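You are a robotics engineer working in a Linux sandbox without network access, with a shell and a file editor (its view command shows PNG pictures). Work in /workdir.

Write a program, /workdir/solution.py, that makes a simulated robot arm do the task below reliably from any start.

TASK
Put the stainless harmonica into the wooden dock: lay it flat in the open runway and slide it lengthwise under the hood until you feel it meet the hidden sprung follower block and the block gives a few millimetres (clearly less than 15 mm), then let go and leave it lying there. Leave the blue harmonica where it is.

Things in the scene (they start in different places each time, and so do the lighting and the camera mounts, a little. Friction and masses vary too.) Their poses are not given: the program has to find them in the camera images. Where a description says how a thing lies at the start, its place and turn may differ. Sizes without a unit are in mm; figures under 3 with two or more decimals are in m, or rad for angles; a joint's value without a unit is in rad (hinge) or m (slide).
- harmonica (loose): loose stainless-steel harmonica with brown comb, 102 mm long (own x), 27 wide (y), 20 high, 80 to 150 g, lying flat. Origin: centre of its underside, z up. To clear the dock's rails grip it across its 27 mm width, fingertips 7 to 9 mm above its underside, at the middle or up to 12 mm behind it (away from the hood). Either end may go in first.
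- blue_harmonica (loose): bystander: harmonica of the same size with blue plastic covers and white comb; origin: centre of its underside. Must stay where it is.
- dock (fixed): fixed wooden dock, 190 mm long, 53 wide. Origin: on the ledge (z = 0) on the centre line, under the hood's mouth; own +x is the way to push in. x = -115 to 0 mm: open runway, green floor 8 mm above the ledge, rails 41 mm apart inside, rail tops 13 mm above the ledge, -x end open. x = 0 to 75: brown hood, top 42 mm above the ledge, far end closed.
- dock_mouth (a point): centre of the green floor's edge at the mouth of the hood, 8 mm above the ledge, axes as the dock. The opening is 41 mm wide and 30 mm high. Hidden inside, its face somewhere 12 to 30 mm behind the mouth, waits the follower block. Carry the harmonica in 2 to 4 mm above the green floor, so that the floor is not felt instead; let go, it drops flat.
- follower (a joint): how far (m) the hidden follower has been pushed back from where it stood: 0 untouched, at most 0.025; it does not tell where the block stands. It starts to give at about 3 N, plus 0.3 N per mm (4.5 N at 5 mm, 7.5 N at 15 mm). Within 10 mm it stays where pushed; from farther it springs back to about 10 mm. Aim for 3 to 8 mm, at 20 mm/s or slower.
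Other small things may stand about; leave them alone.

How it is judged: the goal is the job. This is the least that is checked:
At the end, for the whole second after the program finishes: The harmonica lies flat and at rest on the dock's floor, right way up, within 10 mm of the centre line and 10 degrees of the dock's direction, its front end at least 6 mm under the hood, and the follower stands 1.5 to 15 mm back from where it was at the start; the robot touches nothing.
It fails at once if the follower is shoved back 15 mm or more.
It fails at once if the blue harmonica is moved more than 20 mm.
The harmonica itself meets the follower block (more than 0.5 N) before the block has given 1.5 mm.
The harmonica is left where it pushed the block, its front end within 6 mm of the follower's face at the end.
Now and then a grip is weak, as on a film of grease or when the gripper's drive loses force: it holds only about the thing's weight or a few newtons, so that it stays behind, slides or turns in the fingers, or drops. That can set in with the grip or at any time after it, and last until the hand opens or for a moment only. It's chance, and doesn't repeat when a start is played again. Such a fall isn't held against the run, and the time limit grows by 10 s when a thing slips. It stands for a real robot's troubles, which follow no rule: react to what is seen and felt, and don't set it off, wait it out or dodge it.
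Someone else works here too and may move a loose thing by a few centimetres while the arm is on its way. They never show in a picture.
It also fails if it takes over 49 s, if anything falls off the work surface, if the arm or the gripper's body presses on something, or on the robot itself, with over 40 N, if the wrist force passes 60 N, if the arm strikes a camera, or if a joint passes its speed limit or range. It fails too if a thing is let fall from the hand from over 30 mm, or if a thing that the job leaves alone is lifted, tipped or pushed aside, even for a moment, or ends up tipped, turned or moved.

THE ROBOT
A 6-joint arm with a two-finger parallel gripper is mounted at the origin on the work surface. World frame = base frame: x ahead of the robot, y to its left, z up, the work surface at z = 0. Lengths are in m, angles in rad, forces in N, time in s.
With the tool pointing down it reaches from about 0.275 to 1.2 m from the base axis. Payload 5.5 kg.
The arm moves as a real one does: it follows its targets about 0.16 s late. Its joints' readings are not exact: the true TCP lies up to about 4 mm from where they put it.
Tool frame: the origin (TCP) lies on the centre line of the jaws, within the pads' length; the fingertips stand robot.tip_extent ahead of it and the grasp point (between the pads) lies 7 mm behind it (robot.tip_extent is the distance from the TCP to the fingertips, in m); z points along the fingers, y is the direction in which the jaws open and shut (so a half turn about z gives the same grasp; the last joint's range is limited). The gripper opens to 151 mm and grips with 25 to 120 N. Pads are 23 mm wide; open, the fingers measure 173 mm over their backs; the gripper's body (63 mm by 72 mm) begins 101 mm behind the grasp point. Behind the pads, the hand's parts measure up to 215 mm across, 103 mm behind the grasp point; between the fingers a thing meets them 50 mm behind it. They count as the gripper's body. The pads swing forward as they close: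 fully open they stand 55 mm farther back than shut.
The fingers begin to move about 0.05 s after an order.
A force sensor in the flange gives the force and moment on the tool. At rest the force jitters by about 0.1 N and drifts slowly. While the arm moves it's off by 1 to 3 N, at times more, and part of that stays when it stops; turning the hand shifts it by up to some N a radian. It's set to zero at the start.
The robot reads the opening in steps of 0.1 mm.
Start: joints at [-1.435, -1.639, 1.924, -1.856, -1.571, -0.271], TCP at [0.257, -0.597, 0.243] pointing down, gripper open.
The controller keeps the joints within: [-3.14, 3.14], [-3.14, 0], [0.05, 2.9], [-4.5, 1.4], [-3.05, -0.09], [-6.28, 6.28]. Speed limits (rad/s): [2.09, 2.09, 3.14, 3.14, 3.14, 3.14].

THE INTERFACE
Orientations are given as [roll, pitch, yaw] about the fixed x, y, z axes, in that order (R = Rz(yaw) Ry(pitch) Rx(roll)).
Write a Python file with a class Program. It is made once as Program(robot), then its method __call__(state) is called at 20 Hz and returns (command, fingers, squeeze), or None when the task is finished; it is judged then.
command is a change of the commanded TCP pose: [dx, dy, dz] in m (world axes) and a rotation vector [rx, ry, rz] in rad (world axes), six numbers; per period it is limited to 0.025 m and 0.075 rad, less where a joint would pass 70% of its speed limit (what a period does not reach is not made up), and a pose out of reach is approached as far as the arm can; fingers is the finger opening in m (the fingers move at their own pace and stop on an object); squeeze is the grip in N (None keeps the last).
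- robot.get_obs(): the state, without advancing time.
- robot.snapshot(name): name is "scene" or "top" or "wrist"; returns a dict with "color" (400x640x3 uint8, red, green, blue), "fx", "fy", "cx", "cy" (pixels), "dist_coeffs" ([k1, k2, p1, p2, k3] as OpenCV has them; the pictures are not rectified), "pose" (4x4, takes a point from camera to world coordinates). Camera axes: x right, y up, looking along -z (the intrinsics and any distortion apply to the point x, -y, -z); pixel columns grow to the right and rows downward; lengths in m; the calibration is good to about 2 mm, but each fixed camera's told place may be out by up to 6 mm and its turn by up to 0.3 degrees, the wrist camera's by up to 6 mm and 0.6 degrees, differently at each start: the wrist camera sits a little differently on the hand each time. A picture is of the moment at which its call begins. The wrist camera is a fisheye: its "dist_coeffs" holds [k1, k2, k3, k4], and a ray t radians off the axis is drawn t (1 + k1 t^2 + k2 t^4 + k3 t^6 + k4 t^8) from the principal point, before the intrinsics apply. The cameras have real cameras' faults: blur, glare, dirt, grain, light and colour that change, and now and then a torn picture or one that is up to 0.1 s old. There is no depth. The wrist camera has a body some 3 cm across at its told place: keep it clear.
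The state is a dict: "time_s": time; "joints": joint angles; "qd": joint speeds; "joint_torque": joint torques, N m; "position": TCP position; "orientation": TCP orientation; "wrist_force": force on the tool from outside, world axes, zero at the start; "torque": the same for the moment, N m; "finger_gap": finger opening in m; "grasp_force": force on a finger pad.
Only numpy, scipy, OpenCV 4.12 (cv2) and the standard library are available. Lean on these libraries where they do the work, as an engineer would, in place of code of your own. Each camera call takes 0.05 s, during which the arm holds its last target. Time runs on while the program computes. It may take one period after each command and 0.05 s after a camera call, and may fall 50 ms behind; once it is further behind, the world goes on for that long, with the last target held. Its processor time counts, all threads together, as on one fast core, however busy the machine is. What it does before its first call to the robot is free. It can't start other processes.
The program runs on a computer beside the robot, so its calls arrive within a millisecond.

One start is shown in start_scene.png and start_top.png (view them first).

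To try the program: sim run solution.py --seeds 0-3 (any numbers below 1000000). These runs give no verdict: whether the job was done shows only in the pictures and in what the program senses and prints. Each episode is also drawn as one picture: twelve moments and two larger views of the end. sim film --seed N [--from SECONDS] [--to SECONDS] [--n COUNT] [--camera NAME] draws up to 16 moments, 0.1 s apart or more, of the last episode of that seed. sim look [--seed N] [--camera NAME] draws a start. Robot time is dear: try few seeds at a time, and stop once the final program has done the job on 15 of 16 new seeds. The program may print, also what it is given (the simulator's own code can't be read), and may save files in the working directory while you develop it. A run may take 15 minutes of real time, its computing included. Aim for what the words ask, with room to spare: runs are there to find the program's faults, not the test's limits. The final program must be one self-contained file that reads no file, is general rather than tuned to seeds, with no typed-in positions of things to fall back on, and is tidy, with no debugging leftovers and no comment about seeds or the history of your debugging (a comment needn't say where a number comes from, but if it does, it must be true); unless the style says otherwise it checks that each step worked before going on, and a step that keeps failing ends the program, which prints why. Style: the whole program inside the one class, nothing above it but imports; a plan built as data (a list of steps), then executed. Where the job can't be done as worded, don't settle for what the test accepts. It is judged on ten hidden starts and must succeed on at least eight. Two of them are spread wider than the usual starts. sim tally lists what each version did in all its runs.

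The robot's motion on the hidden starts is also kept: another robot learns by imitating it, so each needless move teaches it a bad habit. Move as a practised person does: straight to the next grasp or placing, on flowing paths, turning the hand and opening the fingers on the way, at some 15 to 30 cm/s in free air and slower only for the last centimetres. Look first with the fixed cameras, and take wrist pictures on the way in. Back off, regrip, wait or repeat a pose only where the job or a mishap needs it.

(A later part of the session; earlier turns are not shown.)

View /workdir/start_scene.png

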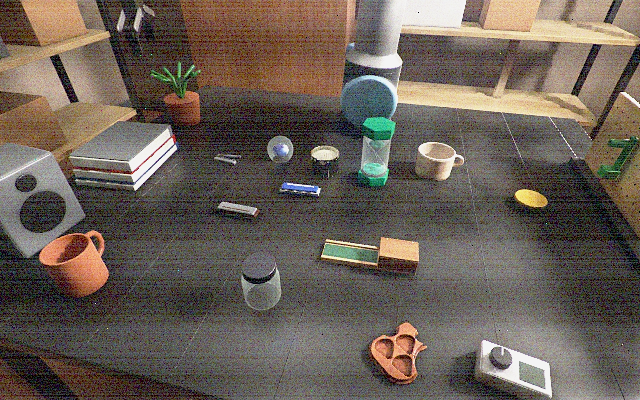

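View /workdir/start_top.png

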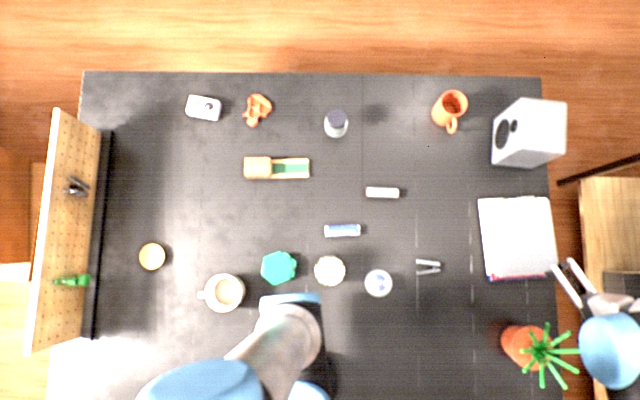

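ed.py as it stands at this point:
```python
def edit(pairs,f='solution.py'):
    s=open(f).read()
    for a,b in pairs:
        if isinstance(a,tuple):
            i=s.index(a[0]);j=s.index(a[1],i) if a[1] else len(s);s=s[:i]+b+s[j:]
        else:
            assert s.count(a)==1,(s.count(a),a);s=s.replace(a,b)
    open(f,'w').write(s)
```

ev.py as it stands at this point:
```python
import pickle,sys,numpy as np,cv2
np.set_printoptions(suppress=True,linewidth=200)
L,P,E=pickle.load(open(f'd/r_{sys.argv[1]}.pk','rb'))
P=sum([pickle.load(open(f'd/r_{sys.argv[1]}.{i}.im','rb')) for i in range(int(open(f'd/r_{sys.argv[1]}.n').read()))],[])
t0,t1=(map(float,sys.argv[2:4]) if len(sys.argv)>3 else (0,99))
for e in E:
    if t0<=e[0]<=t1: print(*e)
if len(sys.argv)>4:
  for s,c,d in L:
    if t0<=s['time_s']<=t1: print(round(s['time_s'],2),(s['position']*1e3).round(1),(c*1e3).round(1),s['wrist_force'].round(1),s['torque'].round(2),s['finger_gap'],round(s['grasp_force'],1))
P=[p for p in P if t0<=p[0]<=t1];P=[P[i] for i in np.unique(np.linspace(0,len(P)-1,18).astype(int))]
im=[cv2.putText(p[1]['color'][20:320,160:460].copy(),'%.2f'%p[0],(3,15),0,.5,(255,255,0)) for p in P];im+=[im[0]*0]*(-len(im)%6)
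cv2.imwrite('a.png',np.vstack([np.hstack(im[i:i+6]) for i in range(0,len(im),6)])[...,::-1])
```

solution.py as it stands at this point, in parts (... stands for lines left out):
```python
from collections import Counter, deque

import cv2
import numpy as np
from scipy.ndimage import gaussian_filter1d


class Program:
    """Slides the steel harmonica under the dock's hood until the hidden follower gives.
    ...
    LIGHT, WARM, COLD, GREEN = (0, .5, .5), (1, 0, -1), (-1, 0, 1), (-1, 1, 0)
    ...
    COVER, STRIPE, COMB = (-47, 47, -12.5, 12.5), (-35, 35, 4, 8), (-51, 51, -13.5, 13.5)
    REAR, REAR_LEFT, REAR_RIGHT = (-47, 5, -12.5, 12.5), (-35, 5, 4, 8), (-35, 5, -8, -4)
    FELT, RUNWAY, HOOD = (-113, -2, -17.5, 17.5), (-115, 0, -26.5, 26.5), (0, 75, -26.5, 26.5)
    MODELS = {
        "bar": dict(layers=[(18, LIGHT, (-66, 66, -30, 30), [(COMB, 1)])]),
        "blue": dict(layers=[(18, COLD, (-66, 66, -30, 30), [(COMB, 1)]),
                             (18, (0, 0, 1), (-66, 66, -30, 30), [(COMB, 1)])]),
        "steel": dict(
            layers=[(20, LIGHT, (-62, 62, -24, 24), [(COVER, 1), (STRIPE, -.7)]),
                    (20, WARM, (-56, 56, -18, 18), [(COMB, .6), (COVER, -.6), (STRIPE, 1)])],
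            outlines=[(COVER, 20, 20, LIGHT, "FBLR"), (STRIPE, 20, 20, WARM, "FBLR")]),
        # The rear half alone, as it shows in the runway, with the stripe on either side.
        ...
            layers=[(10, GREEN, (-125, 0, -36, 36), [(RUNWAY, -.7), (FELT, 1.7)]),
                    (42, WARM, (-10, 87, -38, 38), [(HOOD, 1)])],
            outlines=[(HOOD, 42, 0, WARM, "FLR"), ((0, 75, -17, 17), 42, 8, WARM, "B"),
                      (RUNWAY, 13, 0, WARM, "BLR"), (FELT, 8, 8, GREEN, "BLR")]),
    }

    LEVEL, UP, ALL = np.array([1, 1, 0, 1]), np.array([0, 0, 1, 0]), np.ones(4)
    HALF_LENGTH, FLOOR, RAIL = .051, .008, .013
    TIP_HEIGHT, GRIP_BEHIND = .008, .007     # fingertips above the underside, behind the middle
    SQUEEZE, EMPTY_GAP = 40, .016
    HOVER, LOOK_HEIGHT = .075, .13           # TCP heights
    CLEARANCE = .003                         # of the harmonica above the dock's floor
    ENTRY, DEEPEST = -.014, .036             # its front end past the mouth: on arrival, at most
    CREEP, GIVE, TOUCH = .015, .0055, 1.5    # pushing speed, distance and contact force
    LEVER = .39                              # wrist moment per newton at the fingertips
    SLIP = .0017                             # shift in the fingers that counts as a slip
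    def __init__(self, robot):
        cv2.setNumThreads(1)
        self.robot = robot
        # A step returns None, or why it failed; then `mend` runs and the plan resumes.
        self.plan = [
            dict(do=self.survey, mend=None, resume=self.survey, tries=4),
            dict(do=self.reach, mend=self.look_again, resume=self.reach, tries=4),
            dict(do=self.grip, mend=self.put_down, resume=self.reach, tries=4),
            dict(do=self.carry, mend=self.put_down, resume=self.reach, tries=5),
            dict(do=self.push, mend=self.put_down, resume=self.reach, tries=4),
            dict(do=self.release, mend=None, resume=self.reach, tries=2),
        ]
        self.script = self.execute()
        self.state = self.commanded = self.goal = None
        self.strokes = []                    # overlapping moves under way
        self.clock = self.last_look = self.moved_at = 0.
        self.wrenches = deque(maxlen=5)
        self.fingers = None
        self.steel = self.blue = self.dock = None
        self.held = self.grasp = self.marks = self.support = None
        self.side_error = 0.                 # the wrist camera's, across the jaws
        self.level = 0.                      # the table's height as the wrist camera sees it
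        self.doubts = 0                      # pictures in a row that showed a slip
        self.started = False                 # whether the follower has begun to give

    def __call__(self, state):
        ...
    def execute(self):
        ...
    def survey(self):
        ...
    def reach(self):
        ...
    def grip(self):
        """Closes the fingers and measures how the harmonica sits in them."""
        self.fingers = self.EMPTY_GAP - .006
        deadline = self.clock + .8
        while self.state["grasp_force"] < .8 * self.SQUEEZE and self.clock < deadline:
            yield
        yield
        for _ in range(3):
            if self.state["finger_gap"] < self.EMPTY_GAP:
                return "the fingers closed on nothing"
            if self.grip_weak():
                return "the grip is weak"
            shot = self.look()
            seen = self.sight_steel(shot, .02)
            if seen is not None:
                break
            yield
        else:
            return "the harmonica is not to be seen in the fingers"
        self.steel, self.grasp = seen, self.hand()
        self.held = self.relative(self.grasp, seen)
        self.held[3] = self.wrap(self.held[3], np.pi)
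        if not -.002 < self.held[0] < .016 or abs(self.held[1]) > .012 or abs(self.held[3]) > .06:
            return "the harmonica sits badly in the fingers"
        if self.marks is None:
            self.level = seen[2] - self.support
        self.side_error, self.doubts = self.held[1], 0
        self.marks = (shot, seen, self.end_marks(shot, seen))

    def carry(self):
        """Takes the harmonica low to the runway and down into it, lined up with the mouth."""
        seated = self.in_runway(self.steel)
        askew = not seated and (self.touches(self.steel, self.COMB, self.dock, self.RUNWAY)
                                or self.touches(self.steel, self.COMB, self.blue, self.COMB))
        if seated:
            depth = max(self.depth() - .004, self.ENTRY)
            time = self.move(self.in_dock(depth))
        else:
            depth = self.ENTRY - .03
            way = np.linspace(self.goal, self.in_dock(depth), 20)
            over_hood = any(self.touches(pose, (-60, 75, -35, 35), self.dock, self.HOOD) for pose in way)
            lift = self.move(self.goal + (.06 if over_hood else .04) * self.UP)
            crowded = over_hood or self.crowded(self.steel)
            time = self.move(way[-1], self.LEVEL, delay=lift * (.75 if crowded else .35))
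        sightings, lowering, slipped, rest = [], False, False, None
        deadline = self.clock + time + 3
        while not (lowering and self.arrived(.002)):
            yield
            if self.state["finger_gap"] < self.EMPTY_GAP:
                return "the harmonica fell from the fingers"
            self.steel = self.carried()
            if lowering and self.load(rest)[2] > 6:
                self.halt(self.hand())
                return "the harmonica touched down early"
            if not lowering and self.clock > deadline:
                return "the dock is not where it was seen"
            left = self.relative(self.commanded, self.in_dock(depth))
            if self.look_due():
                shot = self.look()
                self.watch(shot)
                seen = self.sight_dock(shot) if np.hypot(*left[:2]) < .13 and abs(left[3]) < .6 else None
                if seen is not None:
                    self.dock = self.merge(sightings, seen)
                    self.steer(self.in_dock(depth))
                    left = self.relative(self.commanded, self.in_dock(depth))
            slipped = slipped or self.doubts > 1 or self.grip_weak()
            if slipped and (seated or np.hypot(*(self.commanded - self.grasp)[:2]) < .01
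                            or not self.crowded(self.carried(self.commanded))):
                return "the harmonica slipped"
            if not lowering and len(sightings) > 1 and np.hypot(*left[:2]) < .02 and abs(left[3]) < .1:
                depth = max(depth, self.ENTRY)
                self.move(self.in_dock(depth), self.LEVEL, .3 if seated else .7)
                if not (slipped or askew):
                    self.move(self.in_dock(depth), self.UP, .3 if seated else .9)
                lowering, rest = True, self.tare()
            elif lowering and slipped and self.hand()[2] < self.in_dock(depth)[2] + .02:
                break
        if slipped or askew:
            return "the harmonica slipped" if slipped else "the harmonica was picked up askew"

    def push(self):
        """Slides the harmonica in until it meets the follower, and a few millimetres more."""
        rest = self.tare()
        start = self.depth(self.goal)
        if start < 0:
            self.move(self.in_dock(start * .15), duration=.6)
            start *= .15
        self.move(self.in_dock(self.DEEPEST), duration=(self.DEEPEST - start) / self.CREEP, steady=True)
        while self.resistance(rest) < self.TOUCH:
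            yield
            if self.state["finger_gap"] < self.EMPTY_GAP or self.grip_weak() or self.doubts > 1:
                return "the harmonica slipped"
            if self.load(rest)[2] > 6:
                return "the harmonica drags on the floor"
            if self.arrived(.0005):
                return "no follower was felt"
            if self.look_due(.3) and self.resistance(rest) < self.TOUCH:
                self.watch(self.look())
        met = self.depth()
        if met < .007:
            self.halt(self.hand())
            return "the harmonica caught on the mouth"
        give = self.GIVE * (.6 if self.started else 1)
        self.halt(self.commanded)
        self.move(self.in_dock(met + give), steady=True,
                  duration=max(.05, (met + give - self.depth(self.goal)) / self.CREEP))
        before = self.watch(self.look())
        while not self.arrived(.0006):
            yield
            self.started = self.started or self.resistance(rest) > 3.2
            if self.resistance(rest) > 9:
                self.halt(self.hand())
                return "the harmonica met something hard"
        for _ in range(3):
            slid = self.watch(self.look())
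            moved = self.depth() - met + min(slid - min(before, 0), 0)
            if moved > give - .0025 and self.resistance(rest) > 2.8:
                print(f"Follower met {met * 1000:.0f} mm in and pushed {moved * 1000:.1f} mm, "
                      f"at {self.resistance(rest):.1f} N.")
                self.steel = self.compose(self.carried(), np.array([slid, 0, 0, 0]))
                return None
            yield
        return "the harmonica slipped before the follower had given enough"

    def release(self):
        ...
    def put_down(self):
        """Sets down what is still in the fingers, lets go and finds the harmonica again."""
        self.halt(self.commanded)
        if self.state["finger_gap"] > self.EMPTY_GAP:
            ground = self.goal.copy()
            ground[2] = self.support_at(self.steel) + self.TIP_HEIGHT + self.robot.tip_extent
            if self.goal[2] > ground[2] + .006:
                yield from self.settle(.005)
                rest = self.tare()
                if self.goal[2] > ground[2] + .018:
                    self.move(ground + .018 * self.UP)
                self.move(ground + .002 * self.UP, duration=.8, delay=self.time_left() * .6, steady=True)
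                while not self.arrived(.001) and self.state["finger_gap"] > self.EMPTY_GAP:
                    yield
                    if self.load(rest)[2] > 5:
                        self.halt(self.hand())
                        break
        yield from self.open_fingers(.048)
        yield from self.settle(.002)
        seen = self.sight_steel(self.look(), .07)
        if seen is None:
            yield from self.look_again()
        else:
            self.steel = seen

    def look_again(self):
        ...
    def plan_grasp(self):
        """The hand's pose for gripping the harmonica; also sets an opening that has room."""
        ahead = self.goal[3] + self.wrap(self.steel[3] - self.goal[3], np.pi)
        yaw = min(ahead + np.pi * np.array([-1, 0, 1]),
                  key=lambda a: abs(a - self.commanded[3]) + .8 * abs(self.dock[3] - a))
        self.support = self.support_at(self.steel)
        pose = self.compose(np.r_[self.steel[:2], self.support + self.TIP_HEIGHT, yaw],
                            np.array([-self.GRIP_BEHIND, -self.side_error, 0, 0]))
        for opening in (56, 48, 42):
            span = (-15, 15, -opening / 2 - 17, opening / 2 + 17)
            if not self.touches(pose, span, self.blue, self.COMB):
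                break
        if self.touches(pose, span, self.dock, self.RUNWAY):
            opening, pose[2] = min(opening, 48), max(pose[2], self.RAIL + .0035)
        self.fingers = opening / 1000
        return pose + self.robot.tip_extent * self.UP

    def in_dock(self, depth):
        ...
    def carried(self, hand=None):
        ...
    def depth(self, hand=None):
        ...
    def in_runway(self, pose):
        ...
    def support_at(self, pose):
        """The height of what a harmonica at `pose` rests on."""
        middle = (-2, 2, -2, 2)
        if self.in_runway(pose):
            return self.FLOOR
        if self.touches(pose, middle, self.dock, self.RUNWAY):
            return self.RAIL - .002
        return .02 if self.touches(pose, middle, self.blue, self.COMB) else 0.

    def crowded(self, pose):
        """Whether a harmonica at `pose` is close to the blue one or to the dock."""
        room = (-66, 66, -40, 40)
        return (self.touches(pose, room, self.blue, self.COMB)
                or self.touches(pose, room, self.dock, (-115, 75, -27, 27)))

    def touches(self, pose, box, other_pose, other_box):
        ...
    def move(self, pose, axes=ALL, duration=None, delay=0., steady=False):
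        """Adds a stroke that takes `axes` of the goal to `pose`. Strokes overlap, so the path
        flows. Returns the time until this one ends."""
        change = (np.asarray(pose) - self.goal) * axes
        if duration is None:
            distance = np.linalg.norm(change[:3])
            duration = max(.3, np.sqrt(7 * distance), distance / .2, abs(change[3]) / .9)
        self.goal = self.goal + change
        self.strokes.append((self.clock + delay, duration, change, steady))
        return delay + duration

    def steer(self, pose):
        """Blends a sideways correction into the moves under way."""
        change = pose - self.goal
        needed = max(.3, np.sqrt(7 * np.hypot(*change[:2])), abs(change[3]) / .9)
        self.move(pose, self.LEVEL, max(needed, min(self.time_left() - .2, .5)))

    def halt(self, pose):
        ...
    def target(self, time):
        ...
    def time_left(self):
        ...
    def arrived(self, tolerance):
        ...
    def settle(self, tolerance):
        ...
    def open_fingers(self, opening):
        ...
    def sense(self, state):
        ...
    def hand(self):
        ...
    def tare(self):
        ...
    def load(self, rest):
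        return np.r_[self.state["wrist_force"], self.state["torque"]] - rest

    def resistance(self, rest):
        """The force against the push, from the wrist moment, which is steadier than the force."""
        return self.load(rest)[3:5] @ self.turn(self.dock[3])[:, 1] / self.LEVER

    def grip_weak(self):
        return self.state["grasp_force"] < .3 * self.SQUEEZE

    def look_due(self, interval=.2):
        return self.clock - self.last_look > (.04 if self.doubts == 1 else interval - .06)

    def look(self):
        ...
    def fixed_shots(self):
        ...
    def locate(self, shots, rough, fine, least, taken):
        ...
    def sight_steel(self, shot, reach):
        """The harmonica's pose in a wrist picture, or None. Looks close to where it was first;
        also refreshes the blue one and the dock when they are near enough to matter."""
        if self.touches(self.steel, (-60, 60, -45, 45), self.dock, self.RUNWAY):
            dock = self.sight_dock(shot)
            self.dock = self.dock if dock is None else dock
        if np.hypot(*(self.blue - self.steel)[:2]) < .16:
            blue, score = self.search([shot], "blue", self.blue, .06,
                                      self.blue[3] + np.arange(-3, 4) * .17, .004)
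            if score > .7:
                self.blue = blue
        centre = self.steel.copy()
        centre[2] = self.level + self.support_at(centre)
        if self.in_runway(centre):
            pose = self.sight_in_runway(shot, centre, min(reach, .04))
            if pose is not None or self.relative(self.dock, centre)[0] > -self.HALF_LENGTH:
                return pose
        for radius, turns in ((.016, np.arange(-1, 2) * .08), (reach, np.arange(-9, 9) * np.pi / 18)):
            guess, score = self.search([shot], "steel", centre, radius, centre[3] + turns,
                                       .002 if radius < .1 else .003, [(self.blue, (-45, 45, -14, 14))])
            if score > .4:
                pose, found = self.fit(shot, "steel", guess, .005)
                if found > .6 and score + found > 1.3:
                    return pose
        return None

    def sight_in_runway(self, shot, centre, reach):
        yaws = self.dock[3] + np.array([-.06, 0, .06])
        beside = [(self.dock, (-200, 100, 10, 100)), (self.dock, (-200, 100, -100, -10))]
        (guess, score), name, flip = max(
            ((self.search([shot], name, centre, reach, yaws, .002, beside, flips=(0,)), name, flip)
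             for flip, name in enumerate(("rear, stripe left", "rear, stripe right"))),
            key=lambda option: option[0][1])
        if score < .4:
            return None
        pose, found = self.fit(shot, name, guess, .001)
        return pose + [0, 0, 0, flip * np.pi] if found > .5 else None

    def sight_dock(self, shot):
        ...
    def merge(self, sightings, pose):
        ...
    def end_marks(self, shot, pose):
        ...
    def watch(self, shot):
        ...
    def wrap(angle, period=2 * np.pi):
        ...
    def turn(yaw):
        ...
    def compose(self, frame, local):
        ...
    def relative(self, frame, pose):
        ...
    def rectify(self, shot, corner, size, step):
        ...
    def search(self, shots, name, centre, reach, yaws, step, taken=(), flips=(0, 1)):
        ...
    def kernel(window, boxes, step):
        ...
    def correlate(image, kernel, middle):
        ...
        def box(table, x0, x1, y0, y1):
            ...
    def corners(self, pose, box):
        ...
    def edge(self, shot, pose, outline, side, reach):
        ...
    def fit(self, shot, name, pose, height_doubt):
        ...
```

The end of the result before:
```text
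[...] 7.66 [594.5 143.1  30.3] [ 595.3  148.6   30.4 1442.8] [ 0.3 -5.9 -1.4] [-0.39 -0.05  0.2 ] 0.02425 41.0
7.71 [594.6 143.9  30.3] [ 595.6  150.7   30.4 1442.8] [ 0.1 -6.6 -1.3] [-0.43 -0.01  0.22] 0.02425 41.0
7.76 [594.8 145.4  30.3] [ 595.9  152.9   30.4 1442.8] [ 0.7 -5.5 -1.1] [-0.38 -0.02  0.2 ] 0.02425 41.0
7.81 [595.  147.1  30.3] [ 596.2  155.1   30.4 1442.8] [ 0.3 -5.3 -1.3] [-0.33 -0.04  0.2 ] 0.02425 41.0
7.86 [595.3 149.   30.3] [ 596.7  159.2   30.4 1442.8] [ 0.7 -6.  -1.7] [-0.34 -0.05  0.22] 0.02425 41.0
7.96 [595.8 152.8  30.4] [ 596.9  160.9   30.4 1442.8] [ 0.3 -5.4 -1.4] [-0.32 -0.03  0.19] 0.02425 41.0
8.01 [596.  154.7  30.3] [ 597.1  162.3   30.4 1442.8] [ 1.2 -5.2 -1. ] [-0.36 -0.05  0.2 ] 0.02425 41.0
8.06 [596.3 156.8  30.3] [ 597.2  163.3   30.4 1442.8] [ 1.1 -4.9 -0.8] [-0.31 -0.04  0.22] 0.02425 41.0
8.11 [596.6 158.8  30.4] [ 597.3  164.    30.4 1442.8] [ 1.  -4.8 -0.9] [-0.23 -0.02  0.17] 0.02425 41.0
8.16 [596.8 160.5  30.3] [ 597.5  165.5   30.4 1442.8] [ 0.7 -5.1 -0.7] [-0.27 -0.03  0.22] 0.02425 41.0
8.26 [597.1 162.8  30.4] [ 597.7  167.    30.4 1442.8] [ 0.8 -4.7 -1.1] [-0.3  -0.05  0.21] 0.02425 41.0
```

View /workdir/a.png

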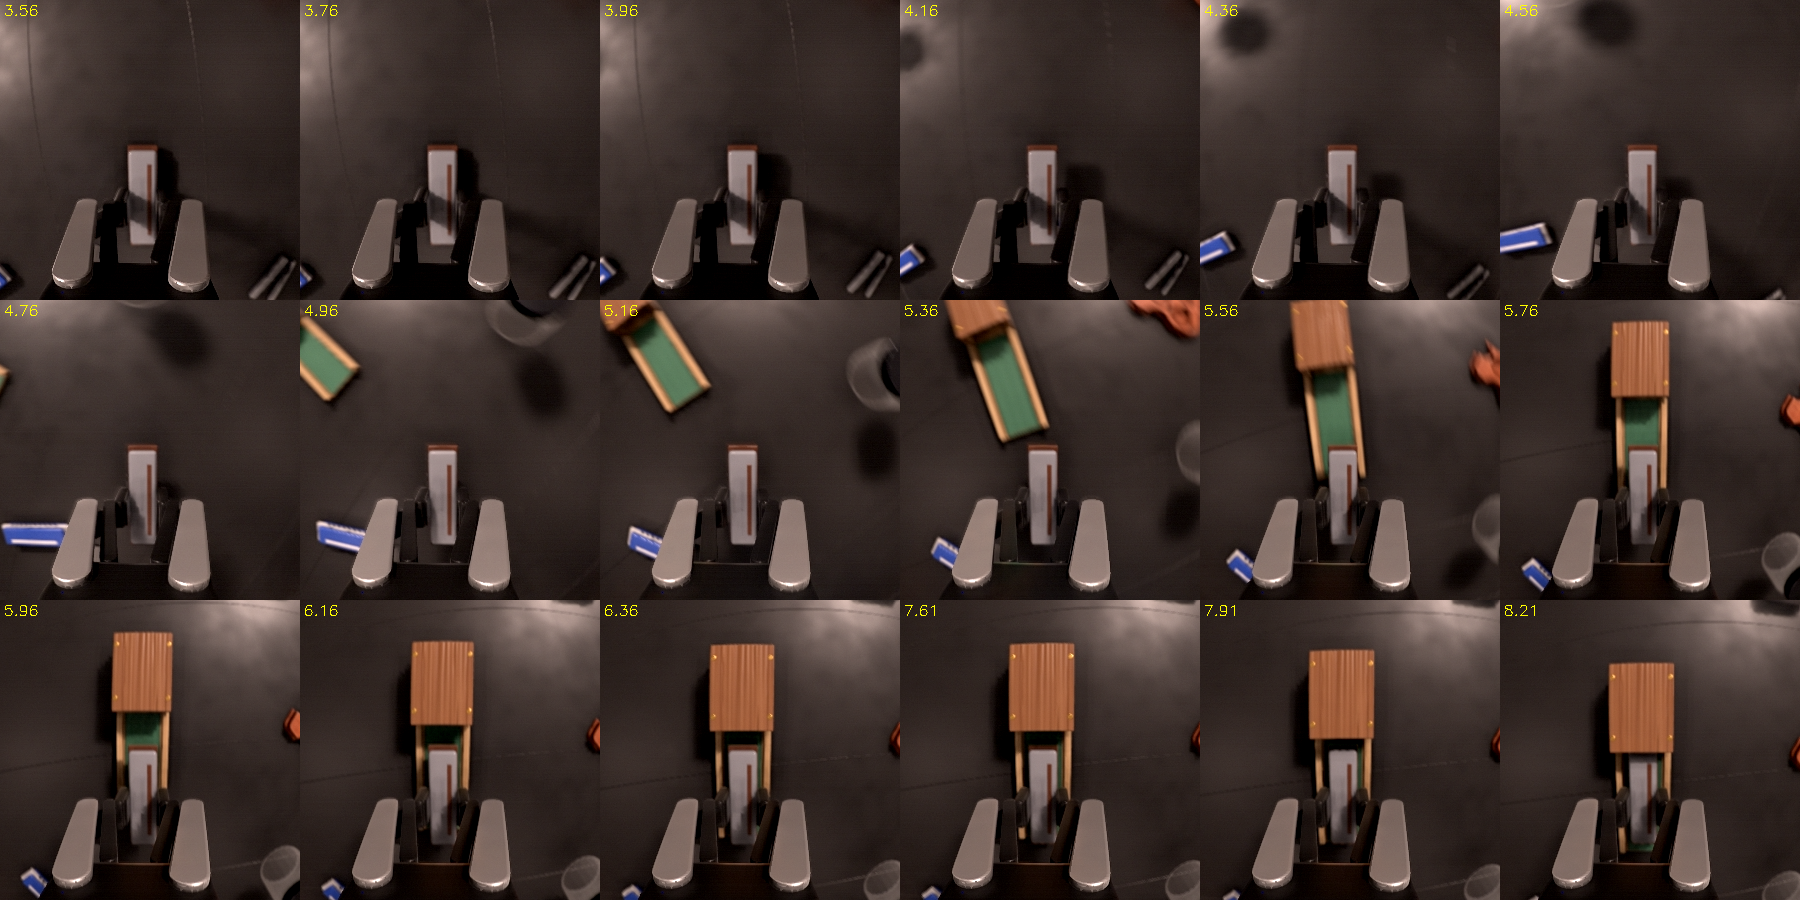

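```bash
cd /workdir; python3 - <<'E'
from ed import edit
edit([
("< .3 * self.SQUEEZE","< .6 * self.SQUEEZE"),
("distance / .2, abs(change[3]) / .9)\n        self.goal","distance / .2, abs(change[3]) / .8)\n        self.goal"),
("abs(change[3]) / .9)\n        self.move(pose, self.LEVEL","abs(change[3]) / .8)\n        self.move(pose, self.LEVEL"),
('''            if self.look_due():
                shot = self.look()
                self.watch(shot)
                seen = self.sight_dock(shot) if np.hypot(*left[:2]) < .13 and abs(left[3]) < .6 else None
''','''            near = np.hypot(*left[:2]) < .11 and abs(left[3]) < .5
            if self.look_due(.2 if near else .3):
                shot = self.look()
                self.watch(shot)
                seen = self.sight_dock(shot) if near else None
'''),
('''            yield
            if self.state["finger_gap"] < self.EMPTY_GAP or self.grip_weak() or''','''            yield
            self.steel = self.carried()
            if self.state["finger_gap"] < self.EMPTY_GAP or self.grip_weak() or'''),
("if self.load(rest)[2] > 5:","if self.load(rest)[2] > 12:"),
])
E
cat > tail_slip.py <<'E'


Dev = Program
class Program(Dev):
    # log id: (trigger, finger opening, duration or None until the hand opens, hide from grasp_force)
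    S=SCEN
    t0=None; over=False
    def __call__(s,st):
        on=s.t0 is not None and not s.over
        if on and s.S[s.k][3]: st=dict(st,grasp_force=41.)
        r=super().__call__(st)
        if r is None or s.k not in s.S or s.over: return r
        trig,gap,dur,hide=s.S[s.k]
        if s.t0 is None and s.held is not None and eval(trig): s.t0=st['time_s']; print('inject',trig,gap,dur,round(s.t0,2))
        if s.t0 is not None:
            if r[1]>.03 or (dur and st['time_s']>s.t0+dur): s.over=True
            else: r=(r[0],gap,r[2])
        return r
    def sense(s,st):
        if s.t0 is not None and not s.over and s.S[s.k][3]: st=dict(st,grasp_force=41.)
        super().sense(st)
E
mk(){ (echo "SCEN=$1"; cat solution.py tail_dev.py tail_slip.py) > dev.py; }
mk "{'50f679':('s.depth()>-.27',.034,.25,0),'af2b29':('s.depth()>-.085',.034,.25,0),'31f6d8':('s.depth()>.012',.0272,None,1),'0f7f7d':('s.depth()>-.25',.0269,None,1)}"; sim run dev.py --seeds 0-3
```

```text
seed 0: ran (22.55 s, 0.05 s of it while the program computed)
  peaks (forces smoothed over 0.04 s; joint_speed as a share of its limit): {'wrist_N': 13.65, 'joint_speed': 0.28}
  printed:
    log 50f679
    inject s.depth()>-.27 0.034 0.25 4.8
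    5.2 s, carry: the harmonica slipped
    10.1 s, grip: the harmonica is not to be seen in the fingers
    13.2 s, grip: the harmonica is not to be seen in the fingers
    16.8 s, grip: the harmonica is not to be seen in the fingers
    19.9 s, grip: the harmonica is not to be seen in the fingers
    Giving up: grip keeps failing (the harmonica is not to be seen in the fingers).
    held [  7.2   0.3 -18.7  -0. ] t 21.2
seed 1: ran (12.9 s)
  peaks (forces smoothed over 0.04 s; joint_speed as a share of its limit): {'wrist_N': 12.53, 'joint_speed': 0.31}
  printed:
    log af2b29
    inject s.depth()>-.085 0.034 0.25 5.3
    5.8 s, carry: the harmonica slipped
    Follower met 17 mm in and pushed 5.0 mm, at 4.7 N.
    The harmonica lies in the dock.
    held [  6.7   6.  -18.9   1.8] t 11.6
seed 2: ran (14.2 s)
  peaks (forces smoothed over 0.04 s; joint_speed as a share of its limit): {'wrist_N': 12.0, 'joint_speed': 0.29}; upsets: ['harmonica was moved 19 mm at 2.4 s']
  printed:
    log 31f6d8
    inject s.depth()>.012 0.0272 None 8.05
    8.8 s, push: the harmonica slipped
    Follower met 23 mm in and pushed 5.1 mm, at 4.6 N.
    The harmonica lies in the dock.
    held [  6.7   0.1 -20.4   0.4] t 12.9
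seed 3: ran (13.95 s)
  peaks (forces smoothed over 0.04 s; joint_speed as a share of its limit): {'wrist_N': 12.44, 'joint_speed': 0.36}; upsets: ['harmonica was moved 25 mm at 1.5 s']
  printed:
    log 0f7f7d
    inject s.depth()>-.25 0.0269 None 4.75
    9.2 s, push: the harmonica slipped before the follower had given enough
    Follower met 14 mm in and pushed 5.0 mm, at 4.8 N.
    The harmonica lies in the dock.
    held [  7.1   1.6 -18.7  -0. ] t 12.65
seed 0 drawn, picture: /workdir/pics/film_54_0.png
seed 1 drawn, picture: /workdir/pics/film_54_1.png
seed 2 drawn, picture: /workdir/pics/film_54_2.png
seed 3 drawn, picture: /workdir/pics/film_54_3.png
4 run
```

```bash
cd /workdir; python3 ev.py 50f679 4.5 14
```

View /workdir/a.png

View /workdir/pics/film_54_0.png

```text
4.55 watch [ 0.5 -0.5  0.   0.2] [102.  52. 123.  60.] 0 depth -325
4.85 watch [ 0.5 -0.5 -0.5  0.2] [104.  56. 116.  61.] 0 depth -256
5.15 watch [ 7.5 -7.2 -4.2 -9.3] [ 5. 43. 82.  0.] 1 depth -181
6.5 fit steel [532.9 -34.    0.9 224.2] 0.65 score 0.44 hand [498.  38.  22.  46.]
7.75 fit steel [527.8 -31.5   3.1 220.8] 0.74 score 0.52 hand [488. -22. 130.  46.]
7.95 fit steel [527.5 -31.7   4.2 221. ] 0.71 score 0.54 hand [488. -23. 130.  46.]
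7.95 fit steel [527.5 -31.6   4.2 220.9] 0.71 score 0.54 hand [488. -23. 130.  46.]
8.05 fit steel [527.4 -31.6   4.5 220.9] 0.74 score 0.55 hand [490. -24. 130.  45.]
8.05 fit steel [527.5 -31.5   4.5 220.9] 0.74 score 0.55 hand [490. -24. 130.  45.]
8.15 fit steel [527.2 -31.4   4.2 220.8] 0.74 score 0.56 hand [495. -26. 130.  42.]
8.15 fit steel [527.1 -31.5   4.  220.8] 0.74 score 0.54 hand [495. -26. 130.  42.]
8.25 fit steel [526.8 -31.1   3.4 220.7] 0.74 score 0.56 hand [502. -29. 128.  39.]
8.25 fit steel [526.7 -31.2   3.  220.6] 0.68 score 0.53 hand [502. -29. 128.  39.]
8.35 fit steel [526.1 -30.4   3.6 220.2] 0.71 score 0.6 hand [508. -31. 123.  36.]
8.45 fit steel [525.6 -30.2   3.9 220.3] 0.71 score 0.62 hand [512. -33. 115.  35.]
8.55 fit steel [525.7 -30.    4.7 220.3] 0.71 score 0.62 hand [514. -33. 104.  35.]
8.65 fit steel [525.6 -30.1   4.8 220.2] 0.71 score 0.61 hand [517. -34.  92.  37.]
8.75 fit steel [526.8 -29.8   3.5 219.8] 0.74 score 0.61 hand [519. -35.  79.  39.]
8.85 fit steel [527.2 -29.9   3.6 219.7] 0.71 score 0.63 hand [520. -35.  67.  40.]
8.95 fit steel [526.6 -30.5   5.1 220.5] 0.71 score 0.61 hand [521. -35.  57.  40.]
9.05 fit steel [527.1 -30.4   4.  220.3] 0.68 score 0.61 hand [521. -35.  47.  40.]
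9.05 fit steel [527.1 -30.4   4.  220.3] 0.68 score 0.61 hand [521. -35.  47.  40.]
9.15 fit steel [527.6 -30.3   2.4 220.1] 0.68 score 0.62 hand [521. -35.  37.  40.]
9.15 fit steel [527.6 -30.3   2.4 220.1] 0.68 score 0.62 hand [521. -35.  37.  40.]
9.85 fit steel [528.7 -30.6   3.  219.2] 0.65 score 0.62 hand [522. -35.  19.  40.]
9.85 fit steel [528.7 -30.6   3.  219.2] 0.65 score 0.62 hand [522. -35.  19.  40.]
9.95 fit steel [528.6 -30.5   3.  219.7] 0.44 score 0.64 hand [522. -35.  19.  40.]
9.95 fit steel [528.6 -30.5   3.  219.7] 0.44 score 0.64 hand [522. -35.  19.  40.]
10.05 fit steel [528.7 -30.5   2.9 219.5] 0.5 score 0.64 hand [522. -35.  19.  40.]
10.05 fit steel [528.7 -30.5   2.9 219.5] 0.5 score 0.64 hand [522. -35.  19.  40.]
10.35 fit steel [528.6 -31.    2.9 220.3] 0.44 score 0.67 hand [522. -35.  19.  40.]
10.35 fit steel [528.6 -31.    2.9 220.3] 0.44 score 0.67 hand [522. -35.  19.  40.]
11.4 fit steel [527.  -30.5   3.4 220.8] 0.74 score 0.6 hand [505. -49. 129.  40.]
11.5 fit steel [527.1 -30.6   3.5 220.3] 0.74 score 0.59 hand [504. -49. 130.  40.]
11.6 fit steel [527.  -30.5   3.1 220.7] 0.74 score 0.61 hand [505. -48. 130.  40.]
11.7 fit steel [527.1 -30.4   3.7 220.4] 0.74 score 0.6 hand [509. -45. 130.  40.]
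11.8 fit steel [527.1 -30.7   4.4 220.4] 0.71 score 0.57 hand [515. -41. 128.  40.]
11.8 fit steel [527.1 -30.7   4.4 220.4] 0.71 score 0.57 hand [515. -41. 128.  40.]
11.9 fit steel [526.4 -30.7   4.  220.5] 0.74 score 0.61 hand [520. -38. 121.  40.]
12.0 fit steel [527.1 -31.    4.6 220.3] 0.71 score 0.61 hand [522. -36. 108.  40.]
12.1 fit steel [526.2 -31.    4.  220.4] 0.74 score 0.62 hand [522. -36.  91.  40.]
12.2 fit steel [527.4 -30.9   3.9 220.3] 0.71 score 0.59 hand [522. -36.  72.  40.]
12.2 fit steel [527.4 -30.9   3.9 220.3] 0.71 score 0.59 hand [522. -36.  72.  40.]
12.3 fit steel [528.7 -30.7   2.7 219.8] 0.53 score 0.56 hand [522. -36.  54.  40.]
12.3 fit steel [528.7 -30.7   2.7 219.8] 0.53 score 0.56 hand [522. -36.  54.  40.]
12.4 fit steel [529.  -30.8   2.8 220.1] 0.59 score 0.59 hand [522. -36.  40.  40.]
12.4 fit steel [529.  -30.8   2.8 220.1] 0.59 score 0.59 hand [522. -36.  40.  40.]
13.0 fit steel [528.9 -31.1   3.  220.3] 0.41 score 0.66 hand [522. -36.  19.  40.]
13.0 fit steel [528.9 -31.1   3.  220.3] 0.41 score 0.66 hand [522. -36.  19.  40.]
13.1 fit steel [529.1 -31.1   3.  220. ] 0.41 score 0.66 hand [522. -36.  19.  40.]
13.1 fit steel [529.1 -31.1   3.  220. ] 0.41 score 0.66 hand [522. -36.  19.  40.]
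13.2 fit steel [528.8 -31.1   3.  220.5] 0.41 score 0.66 hand [522. -36.  19.  40.]
13.2 fit steel [528.8 -31.1   3.  220.5] 0.41 score 0.66 hand [522. -36.  19.  40.]
13.5 fit steel [529.2 -31.4   3.  219.8] 0.44 score 0.68 hand [521. -36.  19.  40.]
13.5 fit steel [529.2 -31.4   3.  219.8] 0.44 score 0.68 hand [521. -36.  19.  40.]
```

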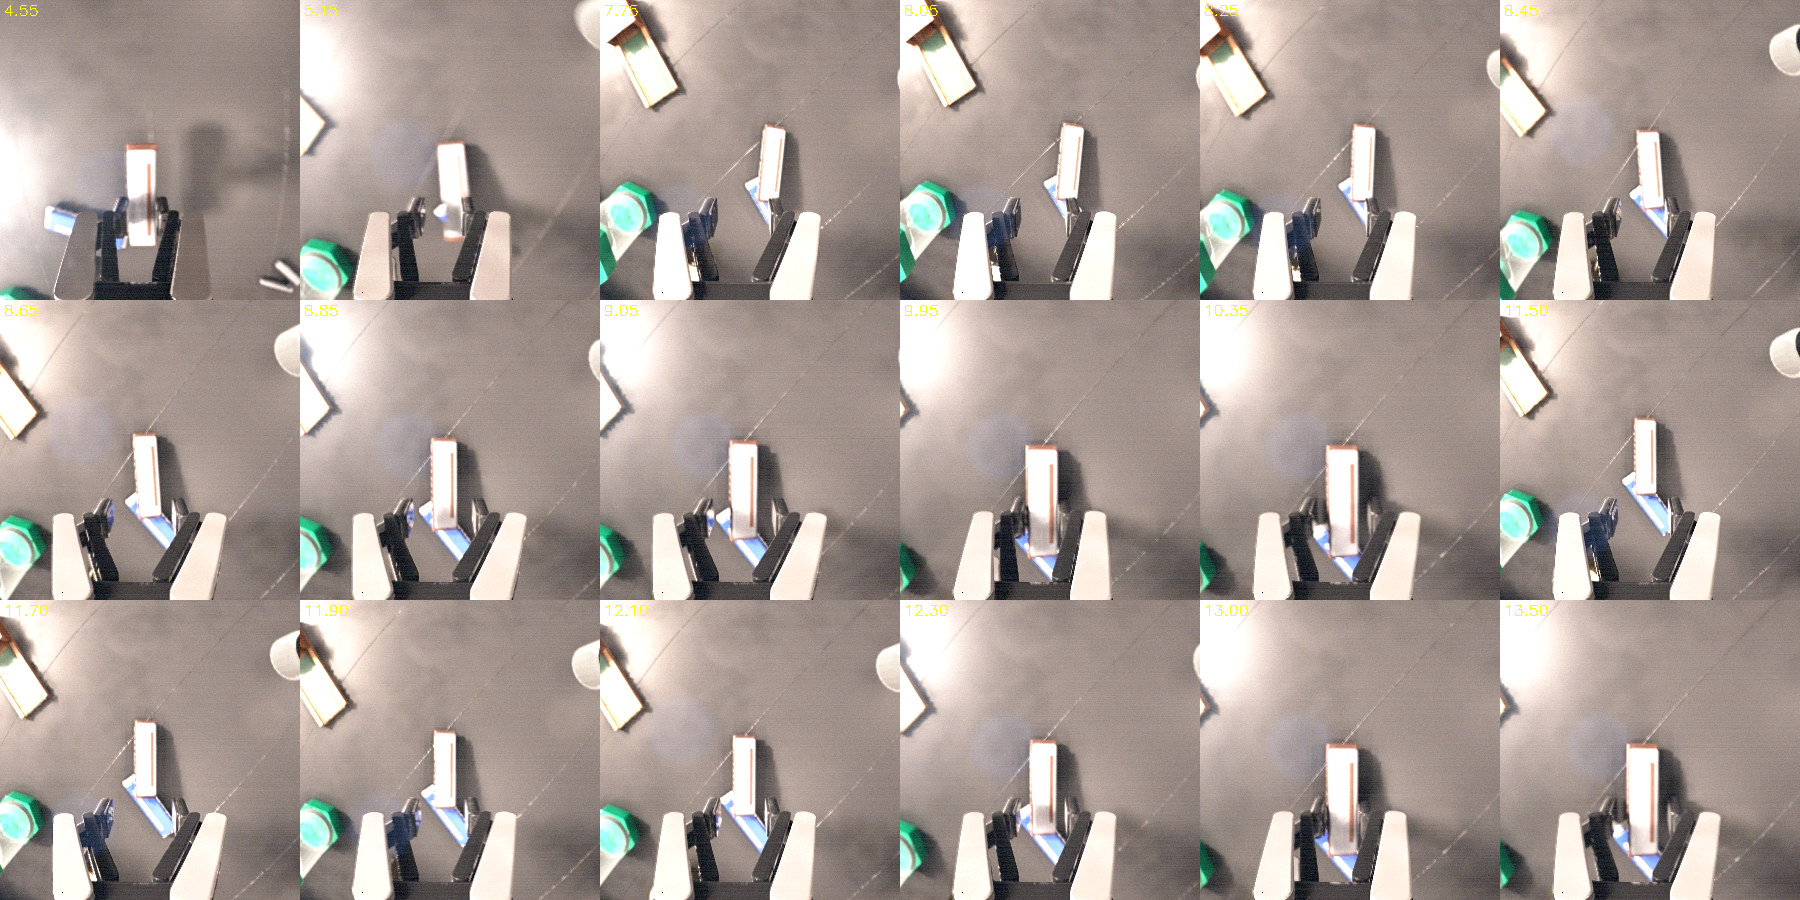

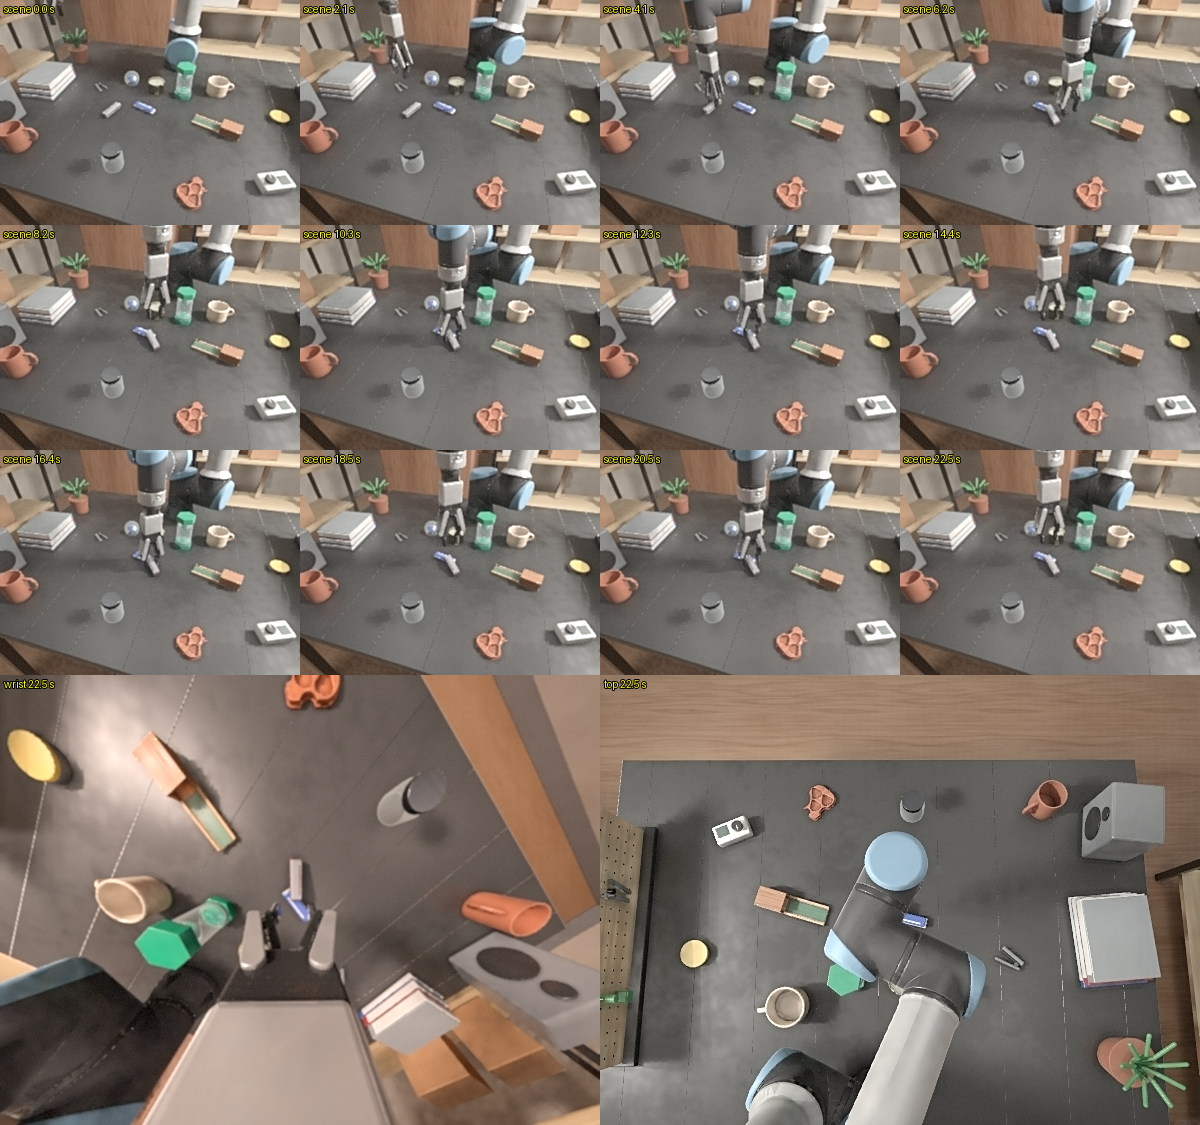

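```bash
cd /workdir; python3 - <<'E'
from ed import edit
edit([
(("        self.steel, self.grasp = seen, self.hand()","    def carry("),'''        self.steel, self.grasp = seen, self.hand()
        self.held = self.relative(self.grasp, seen)
        self.held[3] = self.wrap(self.held[3], np.pi)
        if abs(self.held[1]) > .012 or abs(self.held[3]) > .08:
            return "the harmonica sits badly in the fingers"
        if self.marks is None:
            # The jaws centre and square it, so any offset seen is the wrist camera's own.
            self.camera_error, self.level = self.held * [0, 1, 0, 1], seen[2] - self.support
        self.held[[1, 3]] = self.camera_error[[1, 3]]
        self.marks = (shot, seen, self.end_marks(shot, seen))

'''),
(("        askew = not seated and","        if seated:\n"),'''        # Picked up tilted or far from its middle, it is laid in the runway and gripped afresh.
        askew = self.leaning(self.steel) or not -.002 < self.held[0] < .016
'''),
("depth = max(depth, self.ENTRY)\n","depth = max(depth, self.ENTRY - .01 * askew)\n"),
("        self.side_error = 0.                 # the wrist camera's, across the jaws\n","        self.behind = self.GRIP_BEHIND\n        self.camera_error = np.zeros(4)      # the wrist camera's, in the hand's frame\n"),
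(("        self.halt(self.commanded)\n        if self.state[\"finger_gap\"] > self.EMPTY_GAP:","        yield from self.open_fingers(.048)"),'''        self.halt(self.commanded)
        self.doubts, self.behind = 0, self.GRIP_BEHIND
        ground = self.goal.copy()
        ground[2] = self.support_at(self.steel) + self.TIP_HEIGHT + self.robot.tip_extent
        if self.goal[2] > ground[2] + .006:
            yield from self.settle(.005)
            rest = self.tare()
            if self.goal[2] > ground[2] + .018:
                self.move(ground + .018 * self.UP)
            self.move(ground + .002 * self.UP, duration=.8, delay=self.time_left() * .6, steady=True)
            while self.holding() and not self.arrived(.001) and self.load(rest)[2] < 12:
                yield
            self.halt(self.hand())
'''),
(("        pose = self.compose(np.r_[self.steel[:2], self.support + self.TIP_HEIGHT","        if self.touches(pose, span, self.dock"),'''        middle = np.r_[self.steel[:2], self.support + self.TIP_HEIGHT, yaw]
        options = list(product((self.behind, -.012, .026, -.03), (56, 48, 42)))
        for self.behind, opening in options + [options[2]]:
            pose = self.compose(middle, np.array([-self.behind, -self.camera_error[1], 0, 0]))
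            span = (-15, 15, -opening / 2 - 16, opening / 2 + 16)
            if not self.touches(pose, span, self.blue, self.COMB):
                break
        else:
            if self.support > self.FLOOR:
                pose[2] = max(pose[2], self.HEIGHT + .003)
'''),
("import Counter, deque\n","import Counter, deque\nfrom itertools import product\n"),
("HALF_LENGTH, FLOOR, RAIL = .051, .008, .013","HALF_LENGTH, HEIGHT, FLOOR, RAIL = .051, .02, .008, .013"),
(("        return .02 if self.touches(pose, middle","    def crowded("),'''        if self.touches(pose, middle, self.blue, self.COMB):
            return self.HEIGHT
        return self.HEIGHT * .6 if self.touches(pose, (-46, 46, -6, 6), self.blue, self.COVER) else 0.

    def leaning(self, pose):
        """Whether a harmonica at `pose` may lie tilted on the dock or on the blue one."""
        return not self.in_runway(pose) and (self.touches(pose, self.COMB, self.dock, self.RUNWAY)
                                             or self.touches(pose, self.COMB, self.blue, self.COMB))

'''),
("            if score > .7:\n                self.blue","            if score > .65:\n                self.blue"),
(("[(self.blue, (-45, 45, -14, 14))])","    def sight_in_runway"),'''[(self.blue, (-30, 30, -10, 10))])
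            if score > .4 and not self.looks_blue(shot, guess):
                pose, found = self.fit(shot, "steel", guess, .005)
                if score + found > (1.0 if self.leaning(pose) else 1.3):
                    return pose
        return None

    def looks_blue(self, shot, pose):
        """Whether the cover at `pose` is clearly bluer than what surrounds it."""
        corner = self.compose(pose, np.array([-.04, -.04, self.HEIGHT, 0]))
        red, _, blue = cv2.split(self.rectify(shot, corner, (21, 21), .004))
        tint = (blue - red) / (blue + red + 20)
        return np.median(tint[8:11]) - np.median(tint) > .13

'''),
("    def grip_weak(self):","    def holding(self):\n        return self.state[\"finger_gap\"] > self.EMPTY_GAP\n\n    def grip_weak(self):"),
])
s=open('solution.py').read().replace('self.state["finger_gap"] < self.EMPTY_GAP','not self.holding()')
s=s.replace("or\n            if","X")
open('solution.py','w').write(s)
E
mk(){ (echo "SCEN=$1"; cat solution.py tail_dev.py tail_slip.py) > dev.py; }
mk "{'50f679':('s.depth()>-.27',.034,.25,0),'2d3c23':('s.depth()>-.15',.034,.25,0),'b3ad37':('s.depth()>-.3',.0273,None,1),'a571a5':('True',.0275,None,1),'bb10a6':('s.depth()>-.12',.034,.25,0)}"; sim run dev.py --seeds 0;sim run dev.py --seeds 4-7; sim tally
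```

```text
seed 0: ran (17.96 s, 0.06 s of it while the program computed)
  peaks (forces smoothed over 0.04 s; joint_speed as a share of its limit): {'wrist_N': 13.55, 'joint_speed': 0.28}
  printed:
    log 50f679
    inject s.depth()>-.27 0.034 0.25 4.81
    5.2 s, carry: the harmonica slipped
    10.8 s, carry: the harmonica was picked up askew
    Follower met 26 mm in and pushed 5.0 mm, at 4.4 N.
    The harmonica lies in the dock.
    held [  7.    0.3 -19.6  -0.2] t 16.6583
seed 0 drawn, picture: /workdir/pics/film_55_0.png
1 run
seed 4: ran (17.8 s, 0.05 s of it while the program computed)
  peaks (forces smoothed over 0.04 s; joint_speed as a share of its limit): {'wrist_N': 13.25, 'joint_speed': 0.28}
  printed:
    log 2d3c23
    inject s.depth()>-.15 0.034 0.25 5.65
    6.2 s, carry: the harmonica fell from the fingers
    10.6 s, carry: the harmonica was picked up askew
    Follower met 23 mm in and pushed 5.0 mm, at 4.4 N.
    The harmonica lies in the dock.
    held [  6.6   1.7 -24.1   0.2] t 16.5
seed 5: ran (17.25 s)
  peaks (forces smoothed over 0.04 s; joint_speed as a share of its limit): {'wrist_N': 10.68, 'joint_speed': 0.27}
  printed:
    log b3ad37
    inject s.depth()>-.3 0.0273 None 4.6
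    6.2 s, carry: the harmonica slipped
    Follower met 13 mm in and pushed 5.0 mm, at 4.7 N.
    The harmonica lies in the dock.
    held [  7.1  -0.1 -21.6  -0.1] t 15.95
seed 6: ran (15.2 s, 0.05 s of it while the program computed)
  peaks (forces smoothed over 0.04 s; joint_speed as a share of its limit): {'wrist_N': 19.16, 'joint_speed': 0.35}
  printed:
    log a571a5
    inject True 0.0275 None 4.3
    4.8 s, carry: the harmonica slipped
    Follower met 28 mm in and pushed 5.0 mm, at 4.7 N.
    The harmonica lies in the dock.
    held [  6.7  -0.  -16.5  -0.1] t 13.9
seed 7: ran (20.1 s, 0.05 s of it while the program computed)
  peaks (forces smoothed over 0.04 s; joint_speed as a share of its limit): {'wrist_N': 12.41, 'joint_speed': 0.38}
  printed:
    log bb10a6
    inject s.depth()>-.12 0.034 0.25 6.5
    7.0 s, carry: the harmonica fell from the fingers
    11.9 s, carry: the harmonica was picked up askew
    14.3 s, carry: the harmonica was picked up askew
    Follower met 17 mm in and pushed 5.0 mm, at 4.5 N.
    The harmonica lies in the dock.
    held [  6.8   2.9 -19.1   0. ] t 18.8
seed 4 drawn, picture: /workdir/pics/film_59_4.png
seed 5 drawn, picture: /workdir/pics/film_59_5.png
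seed 6 drawn, picture: /workdir/pics/film_59_6.png
seed 7 drawn, picture: /workdir/pics/film_59_7.png
4 run
version 1, probe.py: 12 runs, on seeds 0-11; peak wrist force 0 N, highest fall 0 mm, largest shift of a thing to be left alone 0 mm
version 2, probe2.py: 1 runs, on seeds 0; peak wrist force 61 N, highest fall 0 mm, largest shift of a thing to be left alone 0 mm
version 3, probe2.py: 1 runs, on seeds 1; peak wrist force 18 N, highest fall 1 mm, largest shift of a thing to be left alone 0 mm
version 4, probe.py: 28 runs, on seeds 12-39; peak wrist force 0 N, highest fall 0 mm, largest shift of a thing to be left alone 0 mm
version 5, dev.py: 4 runs, on seeds 0-3; peak wrist force 40 N, highest fall 1 mm, largest shift of a thing to be left alone 0 mm
version 6, dev.py: 4 runs, on seeds 4-7; peak wrist force 24 N, highest fall 1 mm, largest shift of a thing to be left alone 0 mm
version 7, dev.py: 4 runs, on seeds 0-3; peak wrist force 14 N, highest fall 19 mm, largest shift of a thing to be left alone 4 mm
version 8, dev.py: 5 runs, on seeds 0,4-7; peak wrist force 19 N, highest fall 25 mm, largest shift of a thing to be left alone 3 mm
The program as it stands hasn't run.
```

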